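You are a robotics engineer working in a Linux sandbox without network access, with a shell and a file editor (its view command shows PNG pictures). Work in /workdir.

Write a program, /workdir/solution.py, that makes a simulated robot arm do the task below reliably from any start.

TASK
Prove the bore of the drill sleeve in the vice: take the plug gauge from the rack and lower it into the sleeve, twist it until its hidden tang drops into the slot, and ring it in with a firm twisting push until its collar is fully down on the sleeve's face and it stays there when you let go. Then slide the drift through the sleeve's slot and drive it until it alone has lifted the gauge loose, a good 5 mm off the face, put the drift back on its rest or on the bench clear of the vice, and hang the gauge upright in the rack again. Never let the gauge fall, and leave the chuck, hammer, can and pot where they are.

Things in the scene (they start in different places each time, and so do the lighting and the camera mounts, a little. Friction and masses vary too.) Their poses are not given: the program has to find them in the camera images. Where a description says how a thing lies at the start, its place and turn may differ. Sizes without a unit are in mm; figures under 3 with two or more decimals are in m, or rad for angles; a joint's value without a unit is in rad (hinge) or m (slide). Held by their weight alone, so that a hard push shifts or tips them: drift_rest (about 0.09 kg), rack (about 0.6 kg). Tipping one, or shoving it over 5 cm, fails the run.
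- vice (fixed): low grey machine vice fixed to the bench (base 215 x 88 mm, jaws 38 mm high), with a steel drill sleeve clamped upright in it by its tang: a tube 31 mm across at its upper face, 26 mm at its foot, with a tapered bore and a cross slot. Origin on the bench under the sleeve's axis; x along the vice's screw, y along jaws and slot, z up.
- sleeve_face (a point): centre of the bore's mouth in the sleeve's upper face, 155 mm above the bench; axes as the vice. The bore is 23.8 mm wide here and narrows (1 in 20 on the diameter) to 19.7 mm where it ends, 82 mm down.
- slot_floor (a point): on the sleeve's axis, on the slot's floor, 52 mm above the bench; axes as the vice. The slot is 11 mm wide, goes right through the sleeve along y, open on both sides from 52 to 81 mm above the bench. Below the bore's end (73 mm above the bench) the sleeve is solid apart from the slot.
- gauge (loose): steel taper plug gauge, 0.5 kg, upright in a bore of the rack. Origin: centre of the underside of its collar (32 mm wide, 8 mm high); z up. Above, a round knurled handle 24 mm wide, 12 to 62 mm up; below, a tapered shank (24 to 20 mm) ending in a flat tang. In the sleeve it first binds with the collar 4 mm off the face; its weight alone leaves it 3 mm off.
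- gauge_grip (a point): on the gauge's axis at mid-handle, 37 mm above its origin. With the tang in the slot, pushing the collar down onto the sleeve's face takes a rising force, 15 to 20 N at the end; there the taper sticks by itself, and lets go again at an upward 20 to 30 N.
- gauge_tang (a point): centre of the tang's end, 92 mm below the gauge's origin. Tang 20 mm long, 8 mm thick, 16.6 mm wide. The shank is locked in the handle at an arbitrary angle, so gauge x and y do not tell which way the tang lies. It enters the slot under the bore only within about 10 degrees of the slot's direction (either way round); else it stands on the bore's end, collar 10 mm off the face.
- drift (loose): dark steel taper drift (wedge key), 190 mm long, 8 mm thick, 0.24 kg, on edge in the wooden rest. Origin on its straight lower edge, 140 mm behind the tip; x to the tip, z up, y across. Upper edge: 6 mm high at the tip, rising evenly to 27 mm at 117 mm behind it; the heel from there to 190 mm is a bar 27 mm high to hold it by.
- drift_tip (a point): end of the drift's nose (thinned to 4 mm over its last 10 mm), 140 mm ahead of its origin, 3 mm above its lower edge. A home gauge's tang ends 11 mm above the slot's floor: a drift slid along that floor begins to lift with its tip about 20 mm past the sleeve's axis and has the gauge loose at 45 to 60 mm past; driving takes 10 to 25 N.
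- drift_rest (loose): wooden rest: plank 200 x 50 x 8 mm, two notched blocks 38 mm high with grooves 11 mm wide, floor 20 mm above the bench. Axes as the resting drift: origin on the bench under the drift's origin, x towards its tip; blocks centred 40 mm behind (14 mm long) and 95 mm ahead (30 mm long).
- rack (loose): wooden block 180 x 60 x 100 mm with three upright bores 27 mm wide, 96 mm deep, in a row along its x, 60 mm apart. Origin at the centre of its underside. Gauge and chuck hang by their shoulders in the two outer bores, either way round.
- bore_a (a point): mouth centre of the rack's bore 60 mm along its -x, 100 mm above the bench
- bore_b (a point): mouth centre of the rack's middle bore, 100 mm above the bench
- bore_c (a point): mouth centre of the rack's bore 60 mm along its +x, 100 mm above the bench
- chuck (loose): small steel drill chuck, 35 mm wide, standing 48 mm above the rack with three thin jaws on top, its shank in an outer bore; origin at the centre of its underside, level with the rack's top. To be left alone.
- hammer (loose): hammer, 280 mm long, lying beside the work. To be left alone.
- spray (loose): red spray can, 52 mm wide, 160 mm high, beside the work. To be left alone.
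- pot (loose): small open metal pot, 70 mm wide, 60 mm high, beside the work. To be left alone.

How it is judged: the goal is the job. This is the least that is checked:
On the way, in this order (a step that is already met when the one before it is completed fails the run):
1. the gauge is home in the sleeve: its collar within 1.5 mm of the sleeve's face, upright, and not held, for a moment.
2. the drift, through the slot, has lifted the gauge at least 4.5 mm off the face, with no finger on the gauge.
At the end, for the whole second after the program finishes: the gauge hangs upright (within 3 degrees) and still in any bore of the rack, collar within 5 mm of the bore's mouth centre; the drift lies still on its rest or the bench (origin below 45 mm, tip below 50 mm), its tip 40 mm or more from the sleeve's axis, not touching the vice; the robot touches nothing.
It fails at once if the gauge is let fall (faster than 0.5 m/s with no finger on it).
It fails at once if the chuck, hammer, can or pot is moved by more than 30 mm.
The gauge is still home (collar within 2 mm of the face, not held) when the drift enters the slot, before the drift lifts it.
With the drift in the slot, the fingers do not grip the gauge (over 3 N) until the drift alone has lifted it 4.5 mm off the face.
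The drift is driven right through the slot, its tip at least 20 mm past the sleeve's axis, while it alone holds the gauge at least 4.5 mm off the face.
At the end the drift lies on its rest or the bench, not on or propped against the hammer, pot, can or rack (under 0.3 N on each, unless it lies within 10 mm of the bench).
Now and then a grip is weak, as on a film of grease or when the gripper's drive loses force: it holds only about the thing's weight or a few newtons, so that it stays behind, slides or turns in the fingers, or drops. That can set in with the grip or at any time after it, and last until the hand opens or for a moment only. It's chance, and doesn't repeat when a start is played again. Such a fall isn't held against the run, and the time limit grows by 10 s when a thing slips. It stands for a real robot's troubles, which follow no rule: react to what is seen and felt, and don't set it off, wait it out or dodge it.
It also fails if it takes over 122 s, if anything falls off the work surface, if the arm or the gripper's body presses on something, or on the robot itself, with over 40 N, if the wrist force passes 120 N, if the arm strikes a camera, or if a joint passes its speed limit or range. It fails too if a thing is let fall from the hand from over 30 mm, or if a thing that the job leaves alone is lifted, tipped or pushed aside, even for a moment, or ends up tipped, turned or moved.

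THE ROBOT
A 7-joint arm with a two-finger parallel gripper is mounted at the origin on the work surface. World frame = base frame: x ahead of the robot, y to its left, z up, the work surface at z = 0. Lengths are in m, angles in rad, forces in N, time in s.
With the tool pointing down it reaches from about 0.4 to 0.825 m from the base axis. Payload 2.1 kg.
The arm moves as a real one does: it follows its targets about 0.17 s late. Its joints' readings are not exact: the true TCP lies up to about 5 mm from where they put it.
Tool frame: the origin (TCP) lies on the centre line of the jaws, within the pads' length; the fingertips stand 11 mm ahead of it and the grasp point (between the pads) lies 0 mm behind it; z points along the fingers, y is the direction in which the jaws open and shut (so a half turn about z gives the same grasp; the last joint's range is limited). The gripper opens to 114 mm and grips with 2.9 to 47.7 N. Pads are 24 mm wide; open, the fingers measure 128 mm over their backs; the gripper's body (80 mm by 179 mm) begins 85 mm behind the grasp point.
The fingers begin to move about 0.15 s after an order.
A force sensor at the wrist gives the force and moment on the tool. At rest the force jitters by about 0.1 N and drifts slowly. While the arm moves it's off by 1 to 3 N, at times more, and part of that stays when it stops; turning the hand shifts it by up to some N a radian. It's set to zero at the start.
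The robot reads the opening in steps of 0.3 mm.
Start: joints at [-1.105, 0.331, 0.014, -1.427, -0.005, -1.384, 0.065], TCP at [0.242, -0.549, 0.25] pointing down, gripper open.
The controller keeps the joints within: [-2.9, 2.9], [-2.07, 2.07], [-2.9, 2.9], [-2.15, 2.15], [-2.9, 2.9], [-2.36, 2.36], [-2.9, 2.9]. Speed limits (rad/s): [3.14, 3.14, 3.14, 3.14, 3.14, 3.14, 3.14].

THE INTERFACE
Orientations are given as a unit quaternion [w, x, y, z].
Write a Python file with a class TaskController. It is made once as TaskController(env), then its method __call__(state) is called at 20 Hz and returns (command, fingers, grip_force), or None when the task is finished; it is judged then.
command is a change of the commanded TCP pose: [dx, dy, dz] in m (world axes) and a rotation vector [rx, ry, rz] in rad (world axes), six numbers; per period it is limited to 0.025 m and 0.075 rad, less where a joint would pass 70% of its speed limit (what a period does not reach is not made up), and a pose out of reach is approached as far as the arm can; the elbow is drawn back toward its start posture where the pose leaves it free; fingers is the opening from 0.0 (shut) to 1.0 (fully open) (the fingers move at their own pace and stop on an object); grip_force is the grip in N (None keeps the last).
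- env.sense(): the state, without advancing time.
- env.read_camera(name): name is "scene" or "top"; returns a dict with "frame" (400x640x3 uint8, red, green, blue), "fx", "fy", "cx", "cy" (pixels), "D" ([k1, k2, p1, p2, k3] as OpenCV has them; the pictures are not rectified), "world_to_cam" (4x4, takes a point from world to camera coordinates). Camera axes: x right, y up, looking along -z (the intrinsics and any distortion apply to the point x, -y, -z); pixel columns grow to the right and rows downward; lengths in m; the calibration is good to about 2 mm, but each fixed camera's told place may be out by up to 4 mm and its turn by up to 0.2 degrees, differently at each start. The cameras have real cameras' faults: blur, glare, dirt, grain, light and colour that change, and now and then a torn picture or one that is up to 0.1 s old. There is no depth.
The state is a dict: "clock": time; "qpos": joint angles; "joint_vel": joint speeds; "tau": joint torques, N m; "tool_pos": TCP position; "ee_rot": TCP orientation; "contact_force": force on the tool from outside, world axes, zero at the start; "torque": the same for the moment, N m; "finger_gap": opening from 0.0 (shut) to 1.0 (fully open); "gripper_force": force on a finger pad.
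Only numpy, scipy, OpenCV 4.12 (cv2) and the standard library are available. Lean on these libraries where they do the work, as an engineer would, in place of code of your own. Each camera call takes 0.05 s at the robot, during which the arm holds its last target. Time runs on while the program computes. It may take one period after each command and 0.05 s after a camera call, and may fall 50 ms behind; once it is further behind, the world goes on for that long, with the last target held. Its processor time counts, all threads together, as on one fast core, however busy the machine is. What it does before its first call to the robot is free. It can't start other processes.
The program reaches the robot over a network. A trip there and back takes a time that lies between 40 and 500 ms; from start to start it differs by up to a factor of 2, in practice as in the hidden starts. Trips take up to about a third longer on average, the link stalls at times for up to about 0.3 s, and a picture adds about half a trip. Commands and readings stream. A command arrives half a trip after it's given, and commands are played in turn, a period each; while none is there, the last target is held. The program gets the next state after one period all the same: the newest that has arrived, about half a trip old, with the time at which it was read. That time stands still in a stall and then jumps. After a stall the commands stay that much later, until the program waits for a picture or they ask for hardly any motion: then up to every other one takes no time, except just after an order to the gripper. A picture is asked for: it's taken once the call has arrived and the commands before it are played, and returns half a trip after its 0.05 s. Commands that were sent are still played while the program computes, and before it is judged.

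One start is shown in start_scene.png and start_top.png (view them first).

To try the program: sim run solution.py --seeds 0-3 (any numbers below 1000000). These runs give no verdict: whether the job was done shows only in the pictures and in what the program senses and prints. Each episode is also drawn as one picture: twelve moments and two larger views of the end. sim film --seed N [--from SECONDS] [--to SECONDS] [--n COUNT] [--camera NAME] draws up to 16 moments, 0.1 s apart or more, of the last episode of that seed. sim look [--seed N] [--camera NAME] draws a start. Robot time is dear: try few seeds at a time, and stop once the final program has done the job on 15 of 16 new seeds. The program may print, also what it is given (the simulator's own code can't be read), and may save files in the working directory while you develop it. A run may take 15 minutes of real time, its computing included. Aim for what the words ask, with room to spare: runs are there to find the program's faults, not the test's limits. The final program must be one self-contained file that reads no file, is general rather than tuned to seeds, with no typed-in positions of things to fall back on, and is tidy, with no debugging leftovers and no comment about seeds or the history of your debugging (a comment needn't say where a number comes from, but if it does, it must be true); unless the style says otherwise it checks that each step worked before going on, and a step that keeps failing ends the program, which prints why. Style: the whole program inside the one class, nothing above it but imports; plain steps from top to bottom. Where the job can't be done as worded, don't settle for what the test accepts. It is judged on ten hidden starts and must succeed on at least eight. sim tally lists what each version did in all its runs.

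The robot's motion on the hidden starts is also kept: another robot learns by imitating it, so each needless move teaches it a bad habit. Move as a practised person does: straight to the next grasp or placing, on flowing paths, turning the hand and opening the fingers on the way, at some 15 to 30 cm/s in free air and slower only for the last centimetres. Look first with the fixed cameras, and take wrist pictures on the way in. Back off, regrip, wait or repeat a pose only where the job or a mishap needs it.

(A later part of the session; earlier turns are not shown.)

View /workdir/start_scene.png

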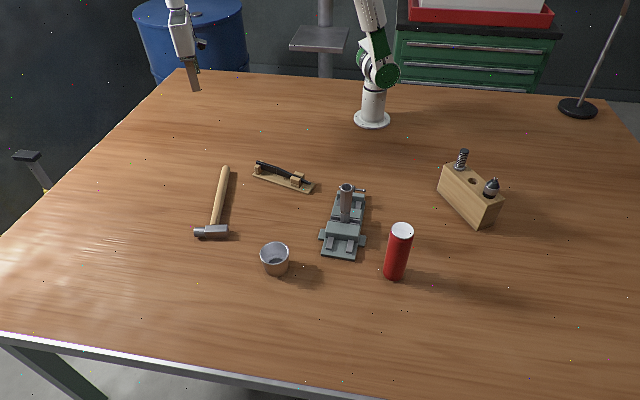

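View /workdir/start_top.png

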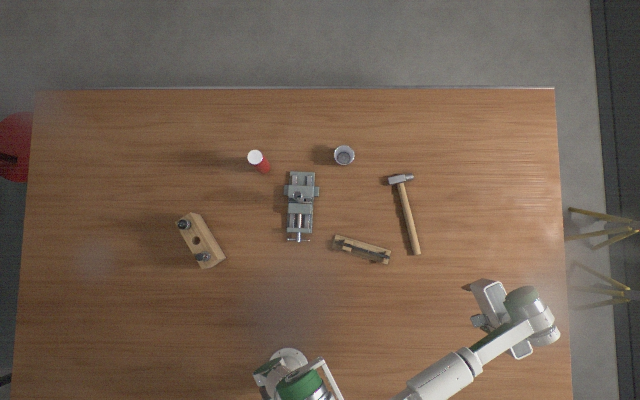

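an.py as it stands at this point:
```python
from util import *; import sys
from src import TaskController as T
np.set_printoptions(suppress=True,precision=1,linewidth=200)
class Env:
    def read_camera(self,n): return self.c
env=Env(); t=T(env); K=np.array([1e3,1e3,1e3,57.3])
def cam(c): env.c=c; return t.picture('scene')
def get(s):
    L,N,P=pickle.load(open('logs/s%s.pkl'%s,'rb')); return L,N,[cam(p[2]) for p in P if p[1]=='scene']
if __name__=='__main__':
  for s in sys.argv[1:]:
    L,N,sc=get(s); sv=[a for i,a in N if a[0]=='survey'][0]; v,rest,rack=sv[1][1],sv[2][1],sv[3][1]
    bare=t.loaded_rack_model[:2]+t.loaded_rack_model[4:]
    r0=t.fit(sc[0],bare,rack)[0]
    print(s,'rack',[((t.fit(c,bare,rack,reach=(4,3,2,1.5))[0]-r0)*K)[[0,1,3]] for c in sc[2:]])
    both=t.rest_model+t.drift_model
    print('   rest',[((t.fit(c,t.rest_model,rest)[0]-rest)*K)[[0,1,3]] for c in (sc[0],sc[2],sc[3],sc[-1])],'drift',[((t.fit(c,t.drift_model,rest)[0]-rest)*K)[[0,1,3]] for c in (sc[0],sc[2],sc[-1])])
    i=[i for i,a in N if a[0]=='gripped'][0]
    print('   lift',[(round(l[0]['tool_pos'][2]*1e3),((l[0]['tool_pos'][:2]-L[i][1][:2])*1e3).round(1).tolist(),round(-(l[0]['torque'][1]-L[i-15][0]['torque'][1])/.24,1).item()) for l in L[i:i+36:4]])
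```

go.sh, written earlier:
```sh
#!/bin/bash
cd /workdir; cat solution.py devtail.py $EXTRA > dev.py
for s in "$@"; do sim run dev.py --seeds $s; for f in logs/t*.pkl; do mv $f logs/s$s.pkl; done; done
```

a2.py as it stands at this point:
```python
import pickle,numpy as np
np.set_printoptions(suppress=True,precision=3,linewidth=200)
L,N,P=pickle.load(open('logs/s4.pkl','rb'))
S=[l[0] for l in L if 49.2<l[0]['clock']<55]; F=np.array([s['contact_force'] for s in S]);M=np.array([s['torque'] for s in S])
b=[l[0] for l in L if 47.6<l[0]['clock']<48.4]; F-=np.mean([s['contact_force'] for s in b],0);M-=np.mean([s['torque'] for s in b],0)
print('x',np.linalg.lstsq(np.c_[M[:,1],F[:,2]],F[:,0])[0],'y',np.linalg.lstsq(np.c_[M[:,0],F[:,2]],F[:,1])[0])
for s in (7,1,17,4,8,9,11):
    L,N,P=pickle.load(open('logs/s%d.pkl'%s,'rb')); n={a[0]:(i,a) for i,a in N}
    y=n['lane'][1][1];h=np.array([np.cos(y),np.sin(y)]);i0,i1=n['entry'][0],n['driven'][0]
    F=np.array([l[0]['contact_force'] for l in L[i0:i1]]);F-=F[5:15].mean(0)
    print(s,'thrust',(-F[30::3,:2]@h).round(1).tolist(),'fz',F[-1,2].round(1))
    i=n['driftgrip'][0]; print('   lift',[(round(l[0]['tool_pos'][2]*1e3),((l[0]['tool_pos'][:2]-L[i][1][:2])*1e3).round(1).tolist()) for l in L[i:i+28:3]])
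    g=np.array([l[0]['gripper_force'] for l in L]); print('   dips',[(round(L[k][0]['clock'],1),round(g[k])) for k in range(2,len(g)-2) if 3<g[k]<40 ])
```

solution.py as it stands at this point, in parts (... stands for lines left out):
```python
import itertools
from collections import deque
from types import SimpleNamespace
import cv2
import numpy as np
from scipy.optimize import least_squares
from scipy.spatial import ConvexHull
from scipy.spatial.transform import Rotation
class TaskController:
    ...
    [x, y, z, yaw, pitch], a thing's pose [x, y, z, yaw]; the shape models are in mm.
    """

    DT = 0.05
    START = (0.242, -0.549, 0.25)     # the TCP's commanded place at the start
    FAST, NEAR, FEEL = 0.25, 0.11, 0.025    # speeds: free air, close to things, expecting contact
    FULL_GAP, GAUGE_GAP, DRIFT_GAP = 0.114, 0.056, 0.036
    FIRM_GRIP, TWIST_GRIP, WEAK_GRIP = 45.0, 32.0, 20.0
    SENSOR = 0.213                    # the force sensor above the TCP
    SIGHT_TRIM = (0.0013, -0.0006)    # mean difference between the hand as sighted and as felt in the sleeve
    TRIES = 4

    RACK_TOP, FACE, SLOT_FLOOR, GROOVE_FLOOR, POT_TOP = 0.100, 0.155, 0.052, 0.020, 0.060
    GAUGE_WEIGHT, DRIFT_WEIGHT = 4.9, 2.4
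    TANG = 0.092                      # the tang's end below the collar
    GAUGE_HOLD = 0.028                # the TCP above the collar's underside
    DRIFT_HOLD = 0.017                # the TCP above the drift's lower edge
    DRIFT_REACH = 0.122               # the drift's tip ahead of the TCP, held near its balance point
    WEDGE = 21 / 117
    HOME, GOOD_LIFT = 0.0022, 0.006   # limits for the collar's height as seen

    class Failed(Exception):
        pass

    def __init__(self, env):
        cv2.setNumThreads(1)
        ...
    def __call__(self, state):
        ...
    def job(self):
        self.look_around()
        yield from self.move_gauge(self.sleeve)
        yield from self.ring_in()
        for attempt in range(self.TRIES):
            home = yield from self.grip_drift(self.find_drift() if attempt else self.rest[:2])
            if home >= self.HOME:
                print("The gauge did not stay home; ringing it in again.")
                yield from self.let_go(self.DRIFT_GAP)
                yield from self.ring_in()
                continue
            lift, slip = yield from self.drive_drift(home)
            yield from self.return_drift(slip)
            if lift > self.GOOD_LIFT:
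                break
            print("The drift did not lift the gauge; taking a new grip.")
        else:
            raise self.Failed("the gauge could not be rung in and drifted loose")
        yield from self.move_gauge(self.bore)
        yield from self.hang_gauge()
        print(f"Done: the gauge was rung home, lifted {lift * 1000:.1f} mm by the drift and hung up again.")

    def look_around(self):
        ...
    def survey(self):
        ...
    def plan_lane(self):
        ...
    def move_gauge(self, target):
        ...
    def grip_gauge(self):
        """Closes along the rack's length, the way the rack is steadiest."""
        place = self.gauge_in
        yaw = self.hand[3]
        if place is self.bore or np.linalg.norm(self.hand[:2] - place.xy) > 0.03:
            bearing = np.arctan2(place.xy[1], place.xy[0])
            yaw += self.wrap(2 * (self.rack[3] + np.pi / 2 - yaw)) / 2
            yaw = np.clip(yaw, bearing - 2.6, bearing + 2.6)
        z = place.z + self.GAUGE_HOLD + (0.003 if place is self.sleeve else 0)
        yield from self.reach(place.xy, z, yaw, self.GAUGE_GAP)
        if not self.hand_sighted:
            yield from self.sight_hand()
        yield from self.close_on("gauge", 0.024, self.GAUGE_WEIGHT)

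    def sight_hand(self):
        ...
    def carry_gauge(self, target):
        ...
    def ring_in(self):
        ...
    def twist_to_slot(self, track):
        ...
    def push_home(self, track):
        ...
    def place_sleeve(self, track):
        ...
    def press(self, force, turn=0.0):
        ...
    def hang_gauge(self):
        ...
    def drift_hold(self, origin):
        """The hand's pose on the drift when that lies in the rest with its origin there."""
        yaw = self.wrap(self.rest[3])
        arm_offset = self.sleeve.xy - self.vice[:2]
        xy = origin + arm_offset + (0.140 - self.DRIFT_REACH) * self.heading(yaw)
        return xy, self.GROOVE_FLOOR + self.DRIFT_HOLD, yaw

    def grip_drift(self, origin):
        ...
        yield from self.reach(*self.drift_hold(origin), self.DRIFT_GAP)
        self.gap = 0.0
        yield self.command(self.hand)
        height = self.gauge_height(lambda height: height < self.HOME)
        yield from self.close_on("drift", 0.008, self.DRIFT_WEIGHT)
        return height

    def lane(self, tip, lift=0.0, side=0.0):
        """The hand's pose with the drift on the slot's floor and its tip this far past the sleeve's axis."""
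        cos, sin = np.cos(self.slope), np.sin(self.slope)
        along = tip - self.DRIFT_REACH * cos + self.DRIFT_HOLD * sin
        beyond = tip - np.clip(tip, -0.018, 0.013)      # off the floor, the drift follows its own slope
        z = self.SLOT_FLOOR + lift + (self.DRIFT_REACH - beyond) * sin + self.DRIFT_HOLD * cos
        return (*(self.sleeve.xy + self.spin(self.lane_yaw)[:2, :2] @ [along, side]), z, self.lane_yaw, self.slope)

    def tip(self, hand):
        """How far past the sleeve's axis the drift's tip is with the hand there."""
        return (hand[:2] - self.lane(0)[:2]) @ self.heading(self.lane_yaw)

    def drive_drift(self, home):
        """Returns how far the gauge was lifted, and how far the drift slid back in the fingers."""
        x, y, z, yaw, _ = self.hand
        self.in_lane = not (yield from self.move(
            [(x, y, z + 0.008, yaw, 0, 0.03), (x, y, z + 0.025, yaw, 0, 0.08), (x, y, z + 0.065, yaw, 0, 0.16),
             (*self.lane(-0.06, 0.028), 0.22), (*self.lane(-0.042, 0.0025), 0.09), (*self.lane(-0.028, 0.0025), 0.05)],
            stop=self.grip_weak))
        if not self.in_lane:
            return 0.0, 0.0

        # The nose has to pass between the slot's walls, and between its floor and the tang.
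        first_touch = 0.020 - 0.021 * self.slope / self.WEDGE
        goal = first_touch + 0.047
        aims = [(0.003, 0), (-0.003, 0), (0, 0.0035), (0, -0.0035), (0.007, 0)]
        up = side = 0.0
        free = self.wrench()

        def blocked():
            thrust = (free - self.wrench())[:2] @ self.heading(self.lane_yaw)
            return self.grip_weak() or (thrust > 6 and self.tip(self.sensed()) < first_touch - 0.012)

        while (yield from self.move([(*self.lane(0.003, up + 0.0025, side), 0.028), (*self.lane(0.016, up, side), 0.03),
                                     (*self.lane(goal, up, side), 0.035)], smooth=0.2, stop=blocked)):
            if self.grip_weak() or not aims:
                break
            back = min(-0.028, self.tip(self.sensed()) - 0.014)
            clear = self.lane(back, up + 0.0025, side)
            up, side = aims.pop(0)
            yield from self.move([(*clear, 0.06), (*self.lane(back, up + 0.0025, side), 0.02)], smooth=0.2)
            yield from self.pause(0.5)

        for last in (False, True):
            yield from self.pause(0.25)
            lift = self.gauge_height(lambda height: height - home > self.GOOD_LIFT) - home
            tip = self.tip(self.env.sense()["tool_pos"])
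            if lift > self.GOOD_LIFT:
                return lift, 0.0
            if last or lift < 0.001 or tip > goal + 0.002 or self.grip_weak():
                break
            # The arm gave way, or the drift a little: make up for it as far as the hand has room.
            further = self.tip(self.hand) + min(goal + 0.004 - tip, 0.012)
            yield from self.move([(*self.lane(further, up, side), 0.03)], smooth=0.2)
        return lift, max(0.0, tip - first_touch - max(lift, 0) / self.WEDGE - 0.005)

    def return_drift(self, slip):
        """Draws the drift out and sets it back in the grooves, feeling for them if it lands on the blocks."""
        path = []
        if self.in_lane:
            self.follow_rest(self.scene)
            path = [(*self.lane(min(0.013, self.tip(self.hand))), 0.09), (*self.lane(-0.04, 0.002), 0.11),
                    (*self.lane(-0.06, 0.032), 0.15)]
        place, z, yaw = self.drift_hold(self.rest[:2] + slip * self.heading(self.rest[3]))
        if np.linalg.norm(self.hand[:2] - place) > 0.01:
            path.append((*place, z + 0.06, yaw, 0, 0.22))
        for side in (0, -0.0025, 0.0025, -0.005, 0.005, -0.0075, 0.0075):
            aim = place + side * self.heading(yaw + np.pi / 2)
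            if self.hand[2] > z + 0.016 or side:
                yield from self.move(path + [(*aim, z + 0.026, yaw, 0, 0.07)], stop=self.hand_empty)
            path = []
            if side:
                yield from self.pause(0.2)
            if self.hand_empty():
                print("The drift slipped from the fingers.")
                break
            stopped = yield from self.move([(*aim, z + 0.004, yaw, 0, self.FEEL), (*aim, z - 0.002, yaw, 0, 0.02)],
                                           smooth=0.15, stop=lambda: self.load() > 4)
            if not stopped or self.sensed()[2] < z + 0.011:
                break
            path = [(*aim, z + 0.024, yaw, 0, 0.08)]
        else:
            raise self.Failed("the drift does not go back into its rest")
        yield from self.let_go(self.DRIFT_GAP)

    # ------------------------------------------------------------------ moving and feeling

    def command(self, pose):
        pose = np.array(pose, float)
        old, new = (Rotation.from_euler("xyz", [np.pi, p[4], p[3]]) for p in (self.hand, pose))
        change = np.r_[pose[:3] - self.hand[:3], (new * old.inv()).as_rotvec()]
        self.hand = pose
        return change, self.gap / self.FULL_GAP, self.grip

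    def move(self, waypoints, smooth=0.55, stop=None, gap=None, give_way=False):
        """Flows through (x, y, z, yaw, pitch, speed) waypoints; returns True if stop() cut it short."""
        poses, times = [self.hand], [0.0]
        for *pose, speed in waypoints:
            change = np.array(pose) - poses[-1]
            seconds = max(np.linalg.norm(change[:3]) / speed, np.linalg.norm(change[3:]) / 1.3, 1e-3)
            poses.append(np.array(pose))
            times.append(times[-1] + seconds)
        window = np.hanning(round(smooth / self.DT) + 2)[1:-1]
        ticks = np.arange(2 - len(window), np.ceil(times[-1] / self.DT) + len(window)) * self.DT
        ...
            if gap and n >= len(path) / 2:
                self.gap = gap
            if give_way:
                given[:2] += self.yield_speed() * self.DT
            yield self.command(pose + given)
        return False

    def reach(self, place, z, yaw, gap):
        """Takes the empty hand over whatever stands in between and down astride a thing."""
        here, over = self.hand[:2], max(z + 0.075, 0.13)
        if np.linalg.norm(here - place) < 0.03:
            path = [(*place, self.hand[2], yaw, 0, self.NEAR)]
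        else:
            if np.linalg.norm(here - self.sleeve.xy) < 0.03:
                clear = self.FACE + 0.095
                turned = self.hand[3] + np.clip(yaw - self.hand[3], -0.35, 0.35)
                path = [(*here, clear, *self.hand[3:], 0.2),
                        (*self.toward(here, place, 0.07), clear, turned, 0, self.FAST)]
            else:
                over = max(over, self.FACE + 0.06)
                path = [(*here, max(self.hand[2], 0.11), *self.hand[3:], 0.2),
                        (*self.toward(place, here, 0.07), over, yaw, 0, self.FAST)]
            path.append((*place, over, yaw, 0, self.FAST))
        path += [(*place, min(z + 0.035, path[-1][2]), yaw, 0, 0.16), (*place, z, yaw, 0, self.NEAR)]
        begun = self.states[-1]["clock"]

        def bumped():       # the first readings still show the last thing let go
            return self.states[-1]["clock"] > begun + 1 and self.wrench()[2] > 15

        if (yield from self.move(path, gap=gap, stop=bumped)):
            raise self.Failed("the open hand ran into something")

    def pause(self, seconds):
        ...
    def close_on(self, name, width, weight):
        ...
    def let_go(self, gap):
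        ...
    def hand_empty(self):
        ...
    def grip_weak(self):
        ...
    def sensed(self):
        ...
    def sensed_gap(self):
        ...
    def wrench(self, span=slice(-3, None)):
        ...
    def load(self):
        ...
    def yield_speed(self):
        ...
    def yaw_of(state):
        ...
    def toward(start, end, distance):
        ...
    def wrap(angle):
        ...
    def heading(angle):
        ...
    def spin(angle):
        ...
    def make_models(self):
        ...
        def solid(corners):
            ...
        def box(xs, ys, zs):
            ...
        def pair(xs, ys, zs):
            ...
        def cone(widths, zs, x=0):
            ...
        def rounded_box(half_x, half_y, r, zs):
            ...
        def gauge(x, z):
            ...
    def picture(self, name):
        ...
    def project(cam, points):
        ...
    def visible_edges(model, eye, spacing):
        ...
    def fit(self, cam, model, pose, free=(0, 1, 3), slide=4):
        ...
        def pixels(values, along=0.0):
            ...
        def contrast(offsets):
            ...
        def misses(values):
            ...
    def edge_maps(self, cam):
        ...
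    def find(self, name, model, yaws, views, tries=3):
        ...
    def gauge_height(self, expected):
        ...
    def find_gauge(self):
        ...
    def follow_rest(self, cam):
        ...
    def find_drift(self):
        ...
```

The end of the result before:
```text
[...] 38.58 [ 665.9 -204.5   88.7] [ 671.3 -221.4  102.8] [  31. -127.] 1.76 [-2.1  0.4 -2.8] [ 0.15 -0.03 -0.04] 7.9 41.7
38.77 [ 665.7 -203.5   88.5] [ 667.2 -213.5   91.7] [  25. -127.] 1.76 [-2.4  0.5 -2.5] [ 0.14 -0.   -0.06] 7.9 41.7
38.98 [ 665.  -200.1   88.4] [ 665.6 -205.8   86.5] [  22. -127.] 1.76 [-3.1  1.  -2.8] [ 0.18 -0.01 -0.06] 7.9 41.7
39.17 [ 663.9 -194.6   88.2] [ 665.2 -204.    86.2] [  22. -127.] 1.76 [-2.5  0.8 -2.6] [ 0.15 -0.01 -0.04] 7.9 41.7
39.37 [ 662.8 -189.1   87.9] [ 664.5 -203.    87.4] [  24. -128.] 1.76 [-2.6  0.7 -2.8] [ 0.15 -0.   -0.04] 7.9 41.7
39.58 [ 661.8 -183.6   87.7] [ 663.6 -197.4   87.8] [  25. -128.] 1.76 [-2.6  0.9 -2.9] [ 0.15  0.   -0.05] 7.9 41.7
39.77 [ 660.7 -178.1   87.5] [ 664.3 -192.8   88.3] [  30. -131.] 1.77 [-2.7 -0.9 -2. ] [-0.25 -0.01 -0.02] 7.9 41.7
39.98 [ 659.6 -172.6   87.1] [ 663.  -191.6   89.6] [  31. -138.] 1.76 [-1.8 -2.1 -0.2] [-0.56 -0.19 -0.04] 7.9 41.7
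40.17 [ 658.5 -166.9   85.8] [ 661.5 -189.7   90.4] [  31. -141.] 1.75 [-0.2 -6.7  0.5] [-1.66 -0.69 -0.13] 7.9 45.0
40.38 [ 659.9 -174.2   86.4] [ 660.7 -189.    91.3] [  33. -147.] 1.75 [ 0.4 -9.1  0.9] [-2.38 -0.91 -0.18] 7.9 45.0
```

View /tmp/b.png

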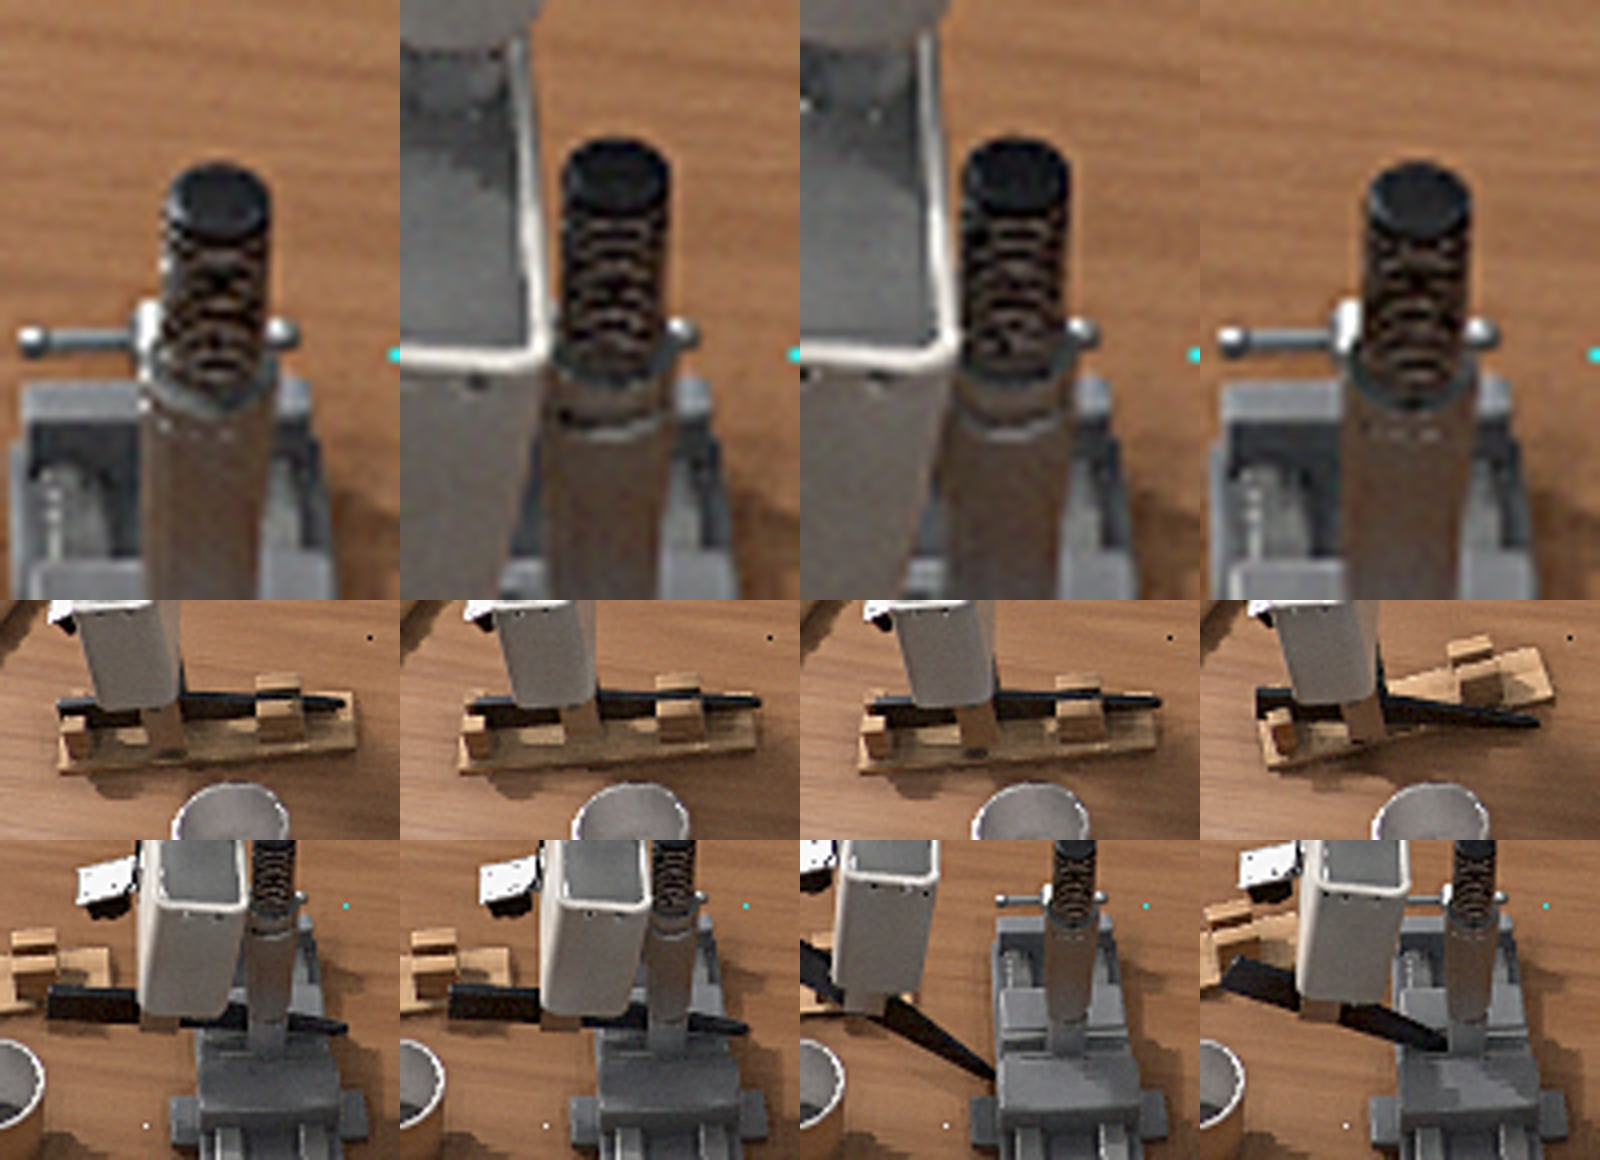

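```bash
cd /workdir; python3 - <<'E'
s=open('src.py').read()
def rep(a,b,n=1):
    global s
    assert s.count(a)==n,a
    s=s.replace(a,b)
rep("    DRIFT_REACH = 0.122               # the drift's tip ahead of the TCP, held near its balance point\n",
"    DRIFT_REACH = 0.113               # the drift's tip ahead of the TCP, held at its balance point\n    LEAN = -0.15                      # the hand's pitch on the drift, which keeps it off the gauge\n")
rep("HOME, GOOD_LIFT = 0.0022, 0.006 ","HOME, GOOD_LIFT = 0.0022, 0.005 ")
rep("FIRM_GRIP, TWIST_GRIP, WEAK_GRIP = 45.0, 32.0, 20.0","FIRM_GRIP, TWIST_GRIP, LIGHT_GRIP, WEAK_GRIP = 45.0, 32.0, 8.0, 20.0")
rep("yield from self.return_drift(slip)","yield from self.return_drift(slip, doubtful=lift <= self.GOOD_LIFT)")
rep("yield from self.reach(place.xy, z, yaw, self.GAUGE_GAP)","yield from self.reach(place.xy, z, yaw, 0, self.GAUGE_GAP)")
rep("return xy, self.GROOVE_FLOOR + self.DRIFT_HOLD, yaw","return xy, self.GROOVE_FLOOR + self.DRIFT_HOLD, yaw, self.LEAN")
rep('''        return (*(self.sleeve.xy + self.spin(self.lane_yaw)[:2, :2] @ [along, side]), z, self.lane_yaw, self.slope)''',
'''        return (*(self.sleeve.xy + along * self.heading(self.lane_yaw)), z, self.lane_yaw, self.slope + self.LEAN)''')
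rep("def lane(self, tip, lift=0.0, side=0.0)","def lane(self, tip, lift=0.0)")
a=s.index("    def drive_drift");b=s.index("    # ------------------------------------------------------------------ moving")
s=s[:a]+'''    def drive_drift(self, home):
        """Returns how far the gauge was lifted, and how far the drift slid back in the fingers."""
        x, y, z, *turn = self.hand
        self.in_lane = not (yield from self.move(
            [(x, y, z + 0.008, *turn, 0.03), (x, y, z + 0.025, *turn, 0.08), (x, y, z + 0.065, *turn, 0.16),
             (*self.lane(-0.06, 0.028), 0.22), (*self.lane(-0.042, 0.0025), 0.09), (*self.lane(-0.028, 0.0025), 0.05)],
            stop=self.grip_weak))
        if not self.in_lane:
            return 0.0, 0.0

        # The nose has to pass between the slot's floor and the tang; if it does not, try higher, then lower.
        first_touch = 0.020 - 0.021 * self.slope / self.WEDGE
        goal = first_touch + 0.049
        up, other_heights = 0.0, [0.004, -0.003]
        free = self.wrench()

        def blocked():
            thrust = (free - self.wrench())[:2] @ self.heading(self.lane_yaw)
            return self.grip_weak() or (thrust > 6 and self.tip(self.sensed()) < first_touch - 0.012)

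        while (yield from self.move([(*self.lane(0.003, up + 0.0025), 0.028), (*self.lane(0.016, up), 0.03),
                                     (*self.lane(goal, up), 0.035)], smooth=0.2, stop=blocked)):
            self.note('blocked', self.tip(self.sensed()), self.wrench() - free)
            if self.grip_weak():
                break
            back = min(-0.028, self.tip(self.sensed()) - 0.014)
            yield from self.move([(*self.lane(back, up + 0.0025), 0.06)], smooth=0.2)
            if not other_heights:
                break
            up = other_heights.pop(0)
            yield from self.move([(*self.lane(back, up + 0.0025), 0.02)], smooth=0.2)
            yield from self.pause(0.3)

        for last in (False, True):
            yield from self.pause(0.25)
            lift = self.gauge_height(lambda height: height - home > self.GOOD_LIFT) - home
            tip = self.tip(self.env.sense()["tool_pos"])
            self.note('lift', lift, tip, goal)
            if lift > self.GOOD_LIFT:
                return lift, 0.0
            if last or lift < 0.001 or tip < first_touch or self.grip_weak():
                break
            # The arm gave way, or the drift a little: make up for it as far as the hand has room.
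            further = self.tip(self.hand) + np.clip(goal + 0.005 - tip, 0, 0.012)
            yield from self.move([(*self.lane(further, up), 0.03)], smooth=0.2)
        return lift, max(0.0, tip - first_touch - max(lift, 0) / self.WEDGE - 0.008)

    def return_drift(self, slip, doubtful):
        """Draws the drift out and sets it back in the grooves; if doubtful, it may hang low or askew."""
        room = 0.04 if doubtful else 0.0
        path = []
        if self.in_lane:
            self.follow_rest(self.scene)
            tip = self.tip(self.hand)
            path = [(*self.lane(min(tip, 0.013)), 0.09), (*self.lane(min(tip, -0.04), 0.002), 0.11),
                    (*self.lane(-0.06, 0.032 + room), 0.15)]
        place, z, *turn = self.drift_hold(self.rest[:2] + slip * self.heading(self.rest[3]))
        if np.linalg.norm(self.hand[:2] - place) > 0.01:
            path += [(*place, z + 0.06 + room, *turn, 0.22), (*place, z + 0.026 + room, *turn, 0.07)]
        else:
            path.append((*place, *self.hand[2:], 0.05))

        def down_to(height):
            return self.move([(*self.hand[:2], height, *turn, self.FEEL)], smooth=0.15,
                             stop=lambda: self.load() > 4 or self.hand_empty())

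        yield from self.move(path, stop=self.hand_empty)
        landed = yield from down_to(z - 0.002)
        for side in (-0.0025, 0.0025, -0.005, 0.005, 0):
            on_blocks = 0.011 < self.sensed()[2] - z < 0.023
            if not (landed and on_blocks) or self.hand_empty():
                break
            self.note('blocks', self.sensed()[2] - z)
            aim = place + side * self.heading(turn[0] + np.pi / 2)
            yield from self.move([(*self.hand[:2], z + 0.026, *turn, 0.08), (*aim, z + 0.028, *turn, 0.03)], smooth=0.3)
            yield from self.pause(0.3)
            landed = yield from down_to(z - 0.002)
        self.note('driftdown', landed, self.sensed()[2] - z, self.wrench() - self.free)
        if self.hand_empty():
            print("The drift slipped from the fingers.")
        elif landed and self.sensed()[2] > z + 0.005:
            self.grip = self.LIGHT_GRIP         # lets it level itself as it is pressed into the grooves
            if (yield from self.move([(*self.hand[:2], z, *turn, 0.04)], smooth=0.2, stop=lambda: self.load() > 35)):
                raise self.Failed("the drift does not go back into its rest")
        yield from self.let_go(self.DRIFT_GAP)

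'''+s[b:]
a=s.index("    def reach(");b=s.index("        begun = self")
s=s[:a]+'''    def reach(self, place, z, yaw, pitch, gap):
        """Takes the empty hand over whatever stands in between and down astride a thing."""
        here, over = self.hand[:2], max(z + 0.075, 0.13)
        if np.linalg.norm(here - place) < 0.03:
            path = [(*place, self.hand[2], yaw, pitch, self.NEAR)]
        else:
            if np.linalg.norm(here - self.sleeve.xy) < 0.03:
                clear = self.FACE + 0.095
                turned = self.hand[3] + np.clip(yaw - self.hand[3], -0.35, 0.35)
                path = [(*here, clear, *self.hand[3:], 0.2),
                        (*self.toward(here, place, 0.07), clear, turned, 0, self.FAST)]
            else:
                over = max(over, self.FACE + 0.06)
                path = [(*here, max(self.hand[2], 0.11), *self.hand[3:], 0.2),
                        (*self.toward(place, here, 0.07), over, yaw, pitch, self.FAST)]
            path.append((*place, over, yaw, pitch, self.FAST))
        path += [(*place, min(z + 0.035, path[-1][2]), yaw, pitch, 0.16), (*place, z, yaw, pitch, self.NEAR)]
'''+s[b:]
open('src.py','w').write(s)
E
cat > a7.py <<'E'
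from an import *
import glob
def clear(v,rack,can):
    h=t.heading(v[3]+np.pi/2); d=np.arange(.02,.3,.001); P=v[:2]+np.outer(d,h); q=np.abs((P-rack[:2])@t.spin(rack[3])[:2,:2])
    hit=((q[:,0]<.094)&(q[:,1]<.034))|(np.linalg.norm(P-can[:2],axis=1)<.03); return int(d[hit][0]*1e3) if hit.any() else 300
o=[]
for d in load():
    class E2:
        def read_camera(self,n): return d[n][0]
    u=T(E2()); u.survey(); o.append(clear(u.vice,u.rack,u.can))
for s in range(100,106):
    L,N,P=pickle.load(open('logs/s%d.pkl'%s,'rb')); a=[a for i,a in N if a[0]=='survey'][0]; o.append(clear(a[1].mean(0),a[3].mean(0),a[5]))
print(sorted(o))
E
python3 a7.py
cat > faultC.py <<'E'

_B2=TaskController
class TaskController(_B2):
    k=0; weak=0; mask=0
    def __call__(self,s):
        if self.mask>0:
            self.mask-=1; s=dict(s,gripper_force=45.)
        r=super().__call__(s)
        return r
    def grip_drift(self,origin):
        self.k+=1
        if self.k>1: return (yield from super().grip_drift(origin))
        self.LEAN=-0.5
        r=yield from super().grip_drift(origin)
        yield from self.move([(*self.hand[:2],self.hand[2]+.1,*self.hand[3:],.08)])
        self.LEAN=-0.15
        yield from self.move([(*self.hand[:4],self.LEAN,.08)])
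        return r
E
./go.sh 9 | grep -v -e '1 run' -e printed;  EXTRA=faultC.py ./go.sh 102 | grep -v -e '1 run' -e printed; cp logs/s102.pkl logs/sC.pkl
```

```text
[81, 95, 95, 109, 110, 117, 149, 192, 197, 203, 218, 221, 226, 249, 278, 300, 300, 300, 300, 300, 300, 300, 300, 300, 300, 300]
seed 9: ran (49.78 s, 2.22 s of it while the program computed)
  peaks (forces smoothed over 0.04 s; joint_speed as a share of its limit): {'wrist_N': 36.06, 'joint_speed': 0.5}
    7.5 sight 0.5013 [0.0042 0.0034 0.    ] [-0.0018  0.0024 -0.0013]
    7.5 shift [ 0.0004 -0.0035] [ 0.637  -0.0589]
    8.8 gripped [ 0.6373  0.2734  5.1625  0.0112 -0.0479  0.0008] [ 0.0008 -0.0015 -0.0004]
    12.0 hover [ 0.6706 -0.6468  0.9262 -0.0694 -0.0449  0.0015] [ 0.6385 -0.0584  0.2986] [ 0.6371 -0.0604  0.287  -1.476   0.    ]
    15.7 stand [ 0.6372 -0.0607  0.1924] [ 0.3109 -0.2402  5.9996  0.0419  0.0227 -0.0028]
    17.9 caught [ 0.6383 -0.0597  0.1823] 1.5275
    18.9 home [ 0.6393 -0.0598  0.1818] [-6.4264  4.0972 34.4123  0.3823  1.3646  0.0682]
    18.9 axis [ 0.6373 -0.0595] [ 0.0006 -0.0042]
    22.6 height 0.0004 0.7025
    24.5 driftdown False 0.0022 [-0.0565 -0.196  -0.1537 -0.0698 -0.0052  0.0082]
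    The drift did not lift the gauge; taking a new grip.
    24.8 drift -0.002 1.674937
    25.8 height 0.0 0.7145
    31.8 height 0.0077 0.5902
    31.8 lift 0.0077 0.052 0.0537
    31.8 rest 0.6727 [ 0.0005 -0.0002  0.      0.0014]
    36.1 driftdown False 0.0058 [-0.0911  0.2531 -0.0109 -0.0765 -0.0245  0.0031]
    39.7 gripped [ 0.0406  0.0399  5.2201  0.0049 -0.0793 -0.0038] [ 0.0001 -0.0001 -0.0005]
    42.9 hover [ 0.1983  0.0923 -0.0574  0.0356 -0.0113 -0.0081] [0.6278 0.1697 0.2426] [0.6279 0.1711 0.232  1.6655 0.    ]
    46.6 hung [0.6278 0.171  0.1306] [-0.5105  0.2438  3.951   0.0628  0.0157 -0.0036]
    47.9 where [0.6965 0.2597]
    Done: the gauge was rung home, lifted 7.7 mm by the drift and hung up again.
seed 9 drawn, picture: /workdir/pics/film_44_9.png
seed 102: ran (54.12 s, 2.23 s of it while the program computed)
  peaks (forces smoothed over 0.04 s; joint_speed as a share of its limit): {'wrist_N': 37.19, 'joint_speed': 0.66}
    7.4 sight 0.5761 [0.006  0.0038 0.    ] [-0.0019 -0.0008 -0.0017]
    7.4 shift [-0.0005 -0.0029] [0.5057 0.0257]
    8.8 gripped [-0.3344  0.0491  5.0973  0.0012 -0.0885 -0.0034] [ 0.0002  0.0003 -0.0003]
    11.7 hover [ 0.1352  0.1355  0.5606 -0.0541 -0.005  -0.0063] [0.5059 0.027  0.2965] [ 0.5057  0.026   0.287  -1.414   0.    ]
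    15.7 stand [0.5057 0.0259 0.1856] [-0.1759  0.6179  5.1353  0.0541  0.0015 -0.104 ]
    16.3 caught [0.5056 0.026  0.1823] 0.225
    17.3 home [0.5058 0.0256 0.1819] [-7.6572  1.2581 36.3943  0.1694  1.9207 -0.0472]
    17.3 axis [0.5057 0.0257] [-0.0005 -0.0028]
    21.9 height -0.0 0.7931
    25.0 driftdown True 0.1003 [-0.9857 -0.381   2.0013  0.0685  0.0058  0.    ]
    The drift slipped from the fingers.
    The drift did not lift the gauge; taking a new grip.
    25.3 drift -0.002 1.3465743
    27.0 height -0.0001 0.8028
    31.1 blocked -0.0142 [-1.1342 -6.6162  0.9639 -1.3902  0.2568  0.0574]
    36.0 height 0.009 0.6027
    36.0 lift 0.0091 0.0694 0.069
    36.0 rest 0.7918 [-0.0005 -0.0003  0.     -0.0016]
    40.4 driftdown False 0.009 [-0.4017  0.0276  0.4341 -0.0828 -0.0062 -0.0059]
    44.1 gripped [ 0.4245  0.186   5.0927  0.0115 -0.1476  0.0013] [-0.     -0.0001 -0.001 ]
    47.0 hover [-0.1098  0.4129  0.3185  0.0418 -0.0108 -0.0018] [0.5153 0.1722 0.2514] [0.5158 0.1746 0.232  1.7276 0.    ]
    50.8 hung [0.5156 0.1745 0.1302] [-0.5149  0.083   4.6907  0.0702  0.0315  0.0018]
    52.1 where [0.6702 0.2202]
    Done: the gauge was rung home, lifted 9.1 mm by the drift and hung up again.
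seed 102 drawn, picture: /workdir/pics/film_45_102.png
```

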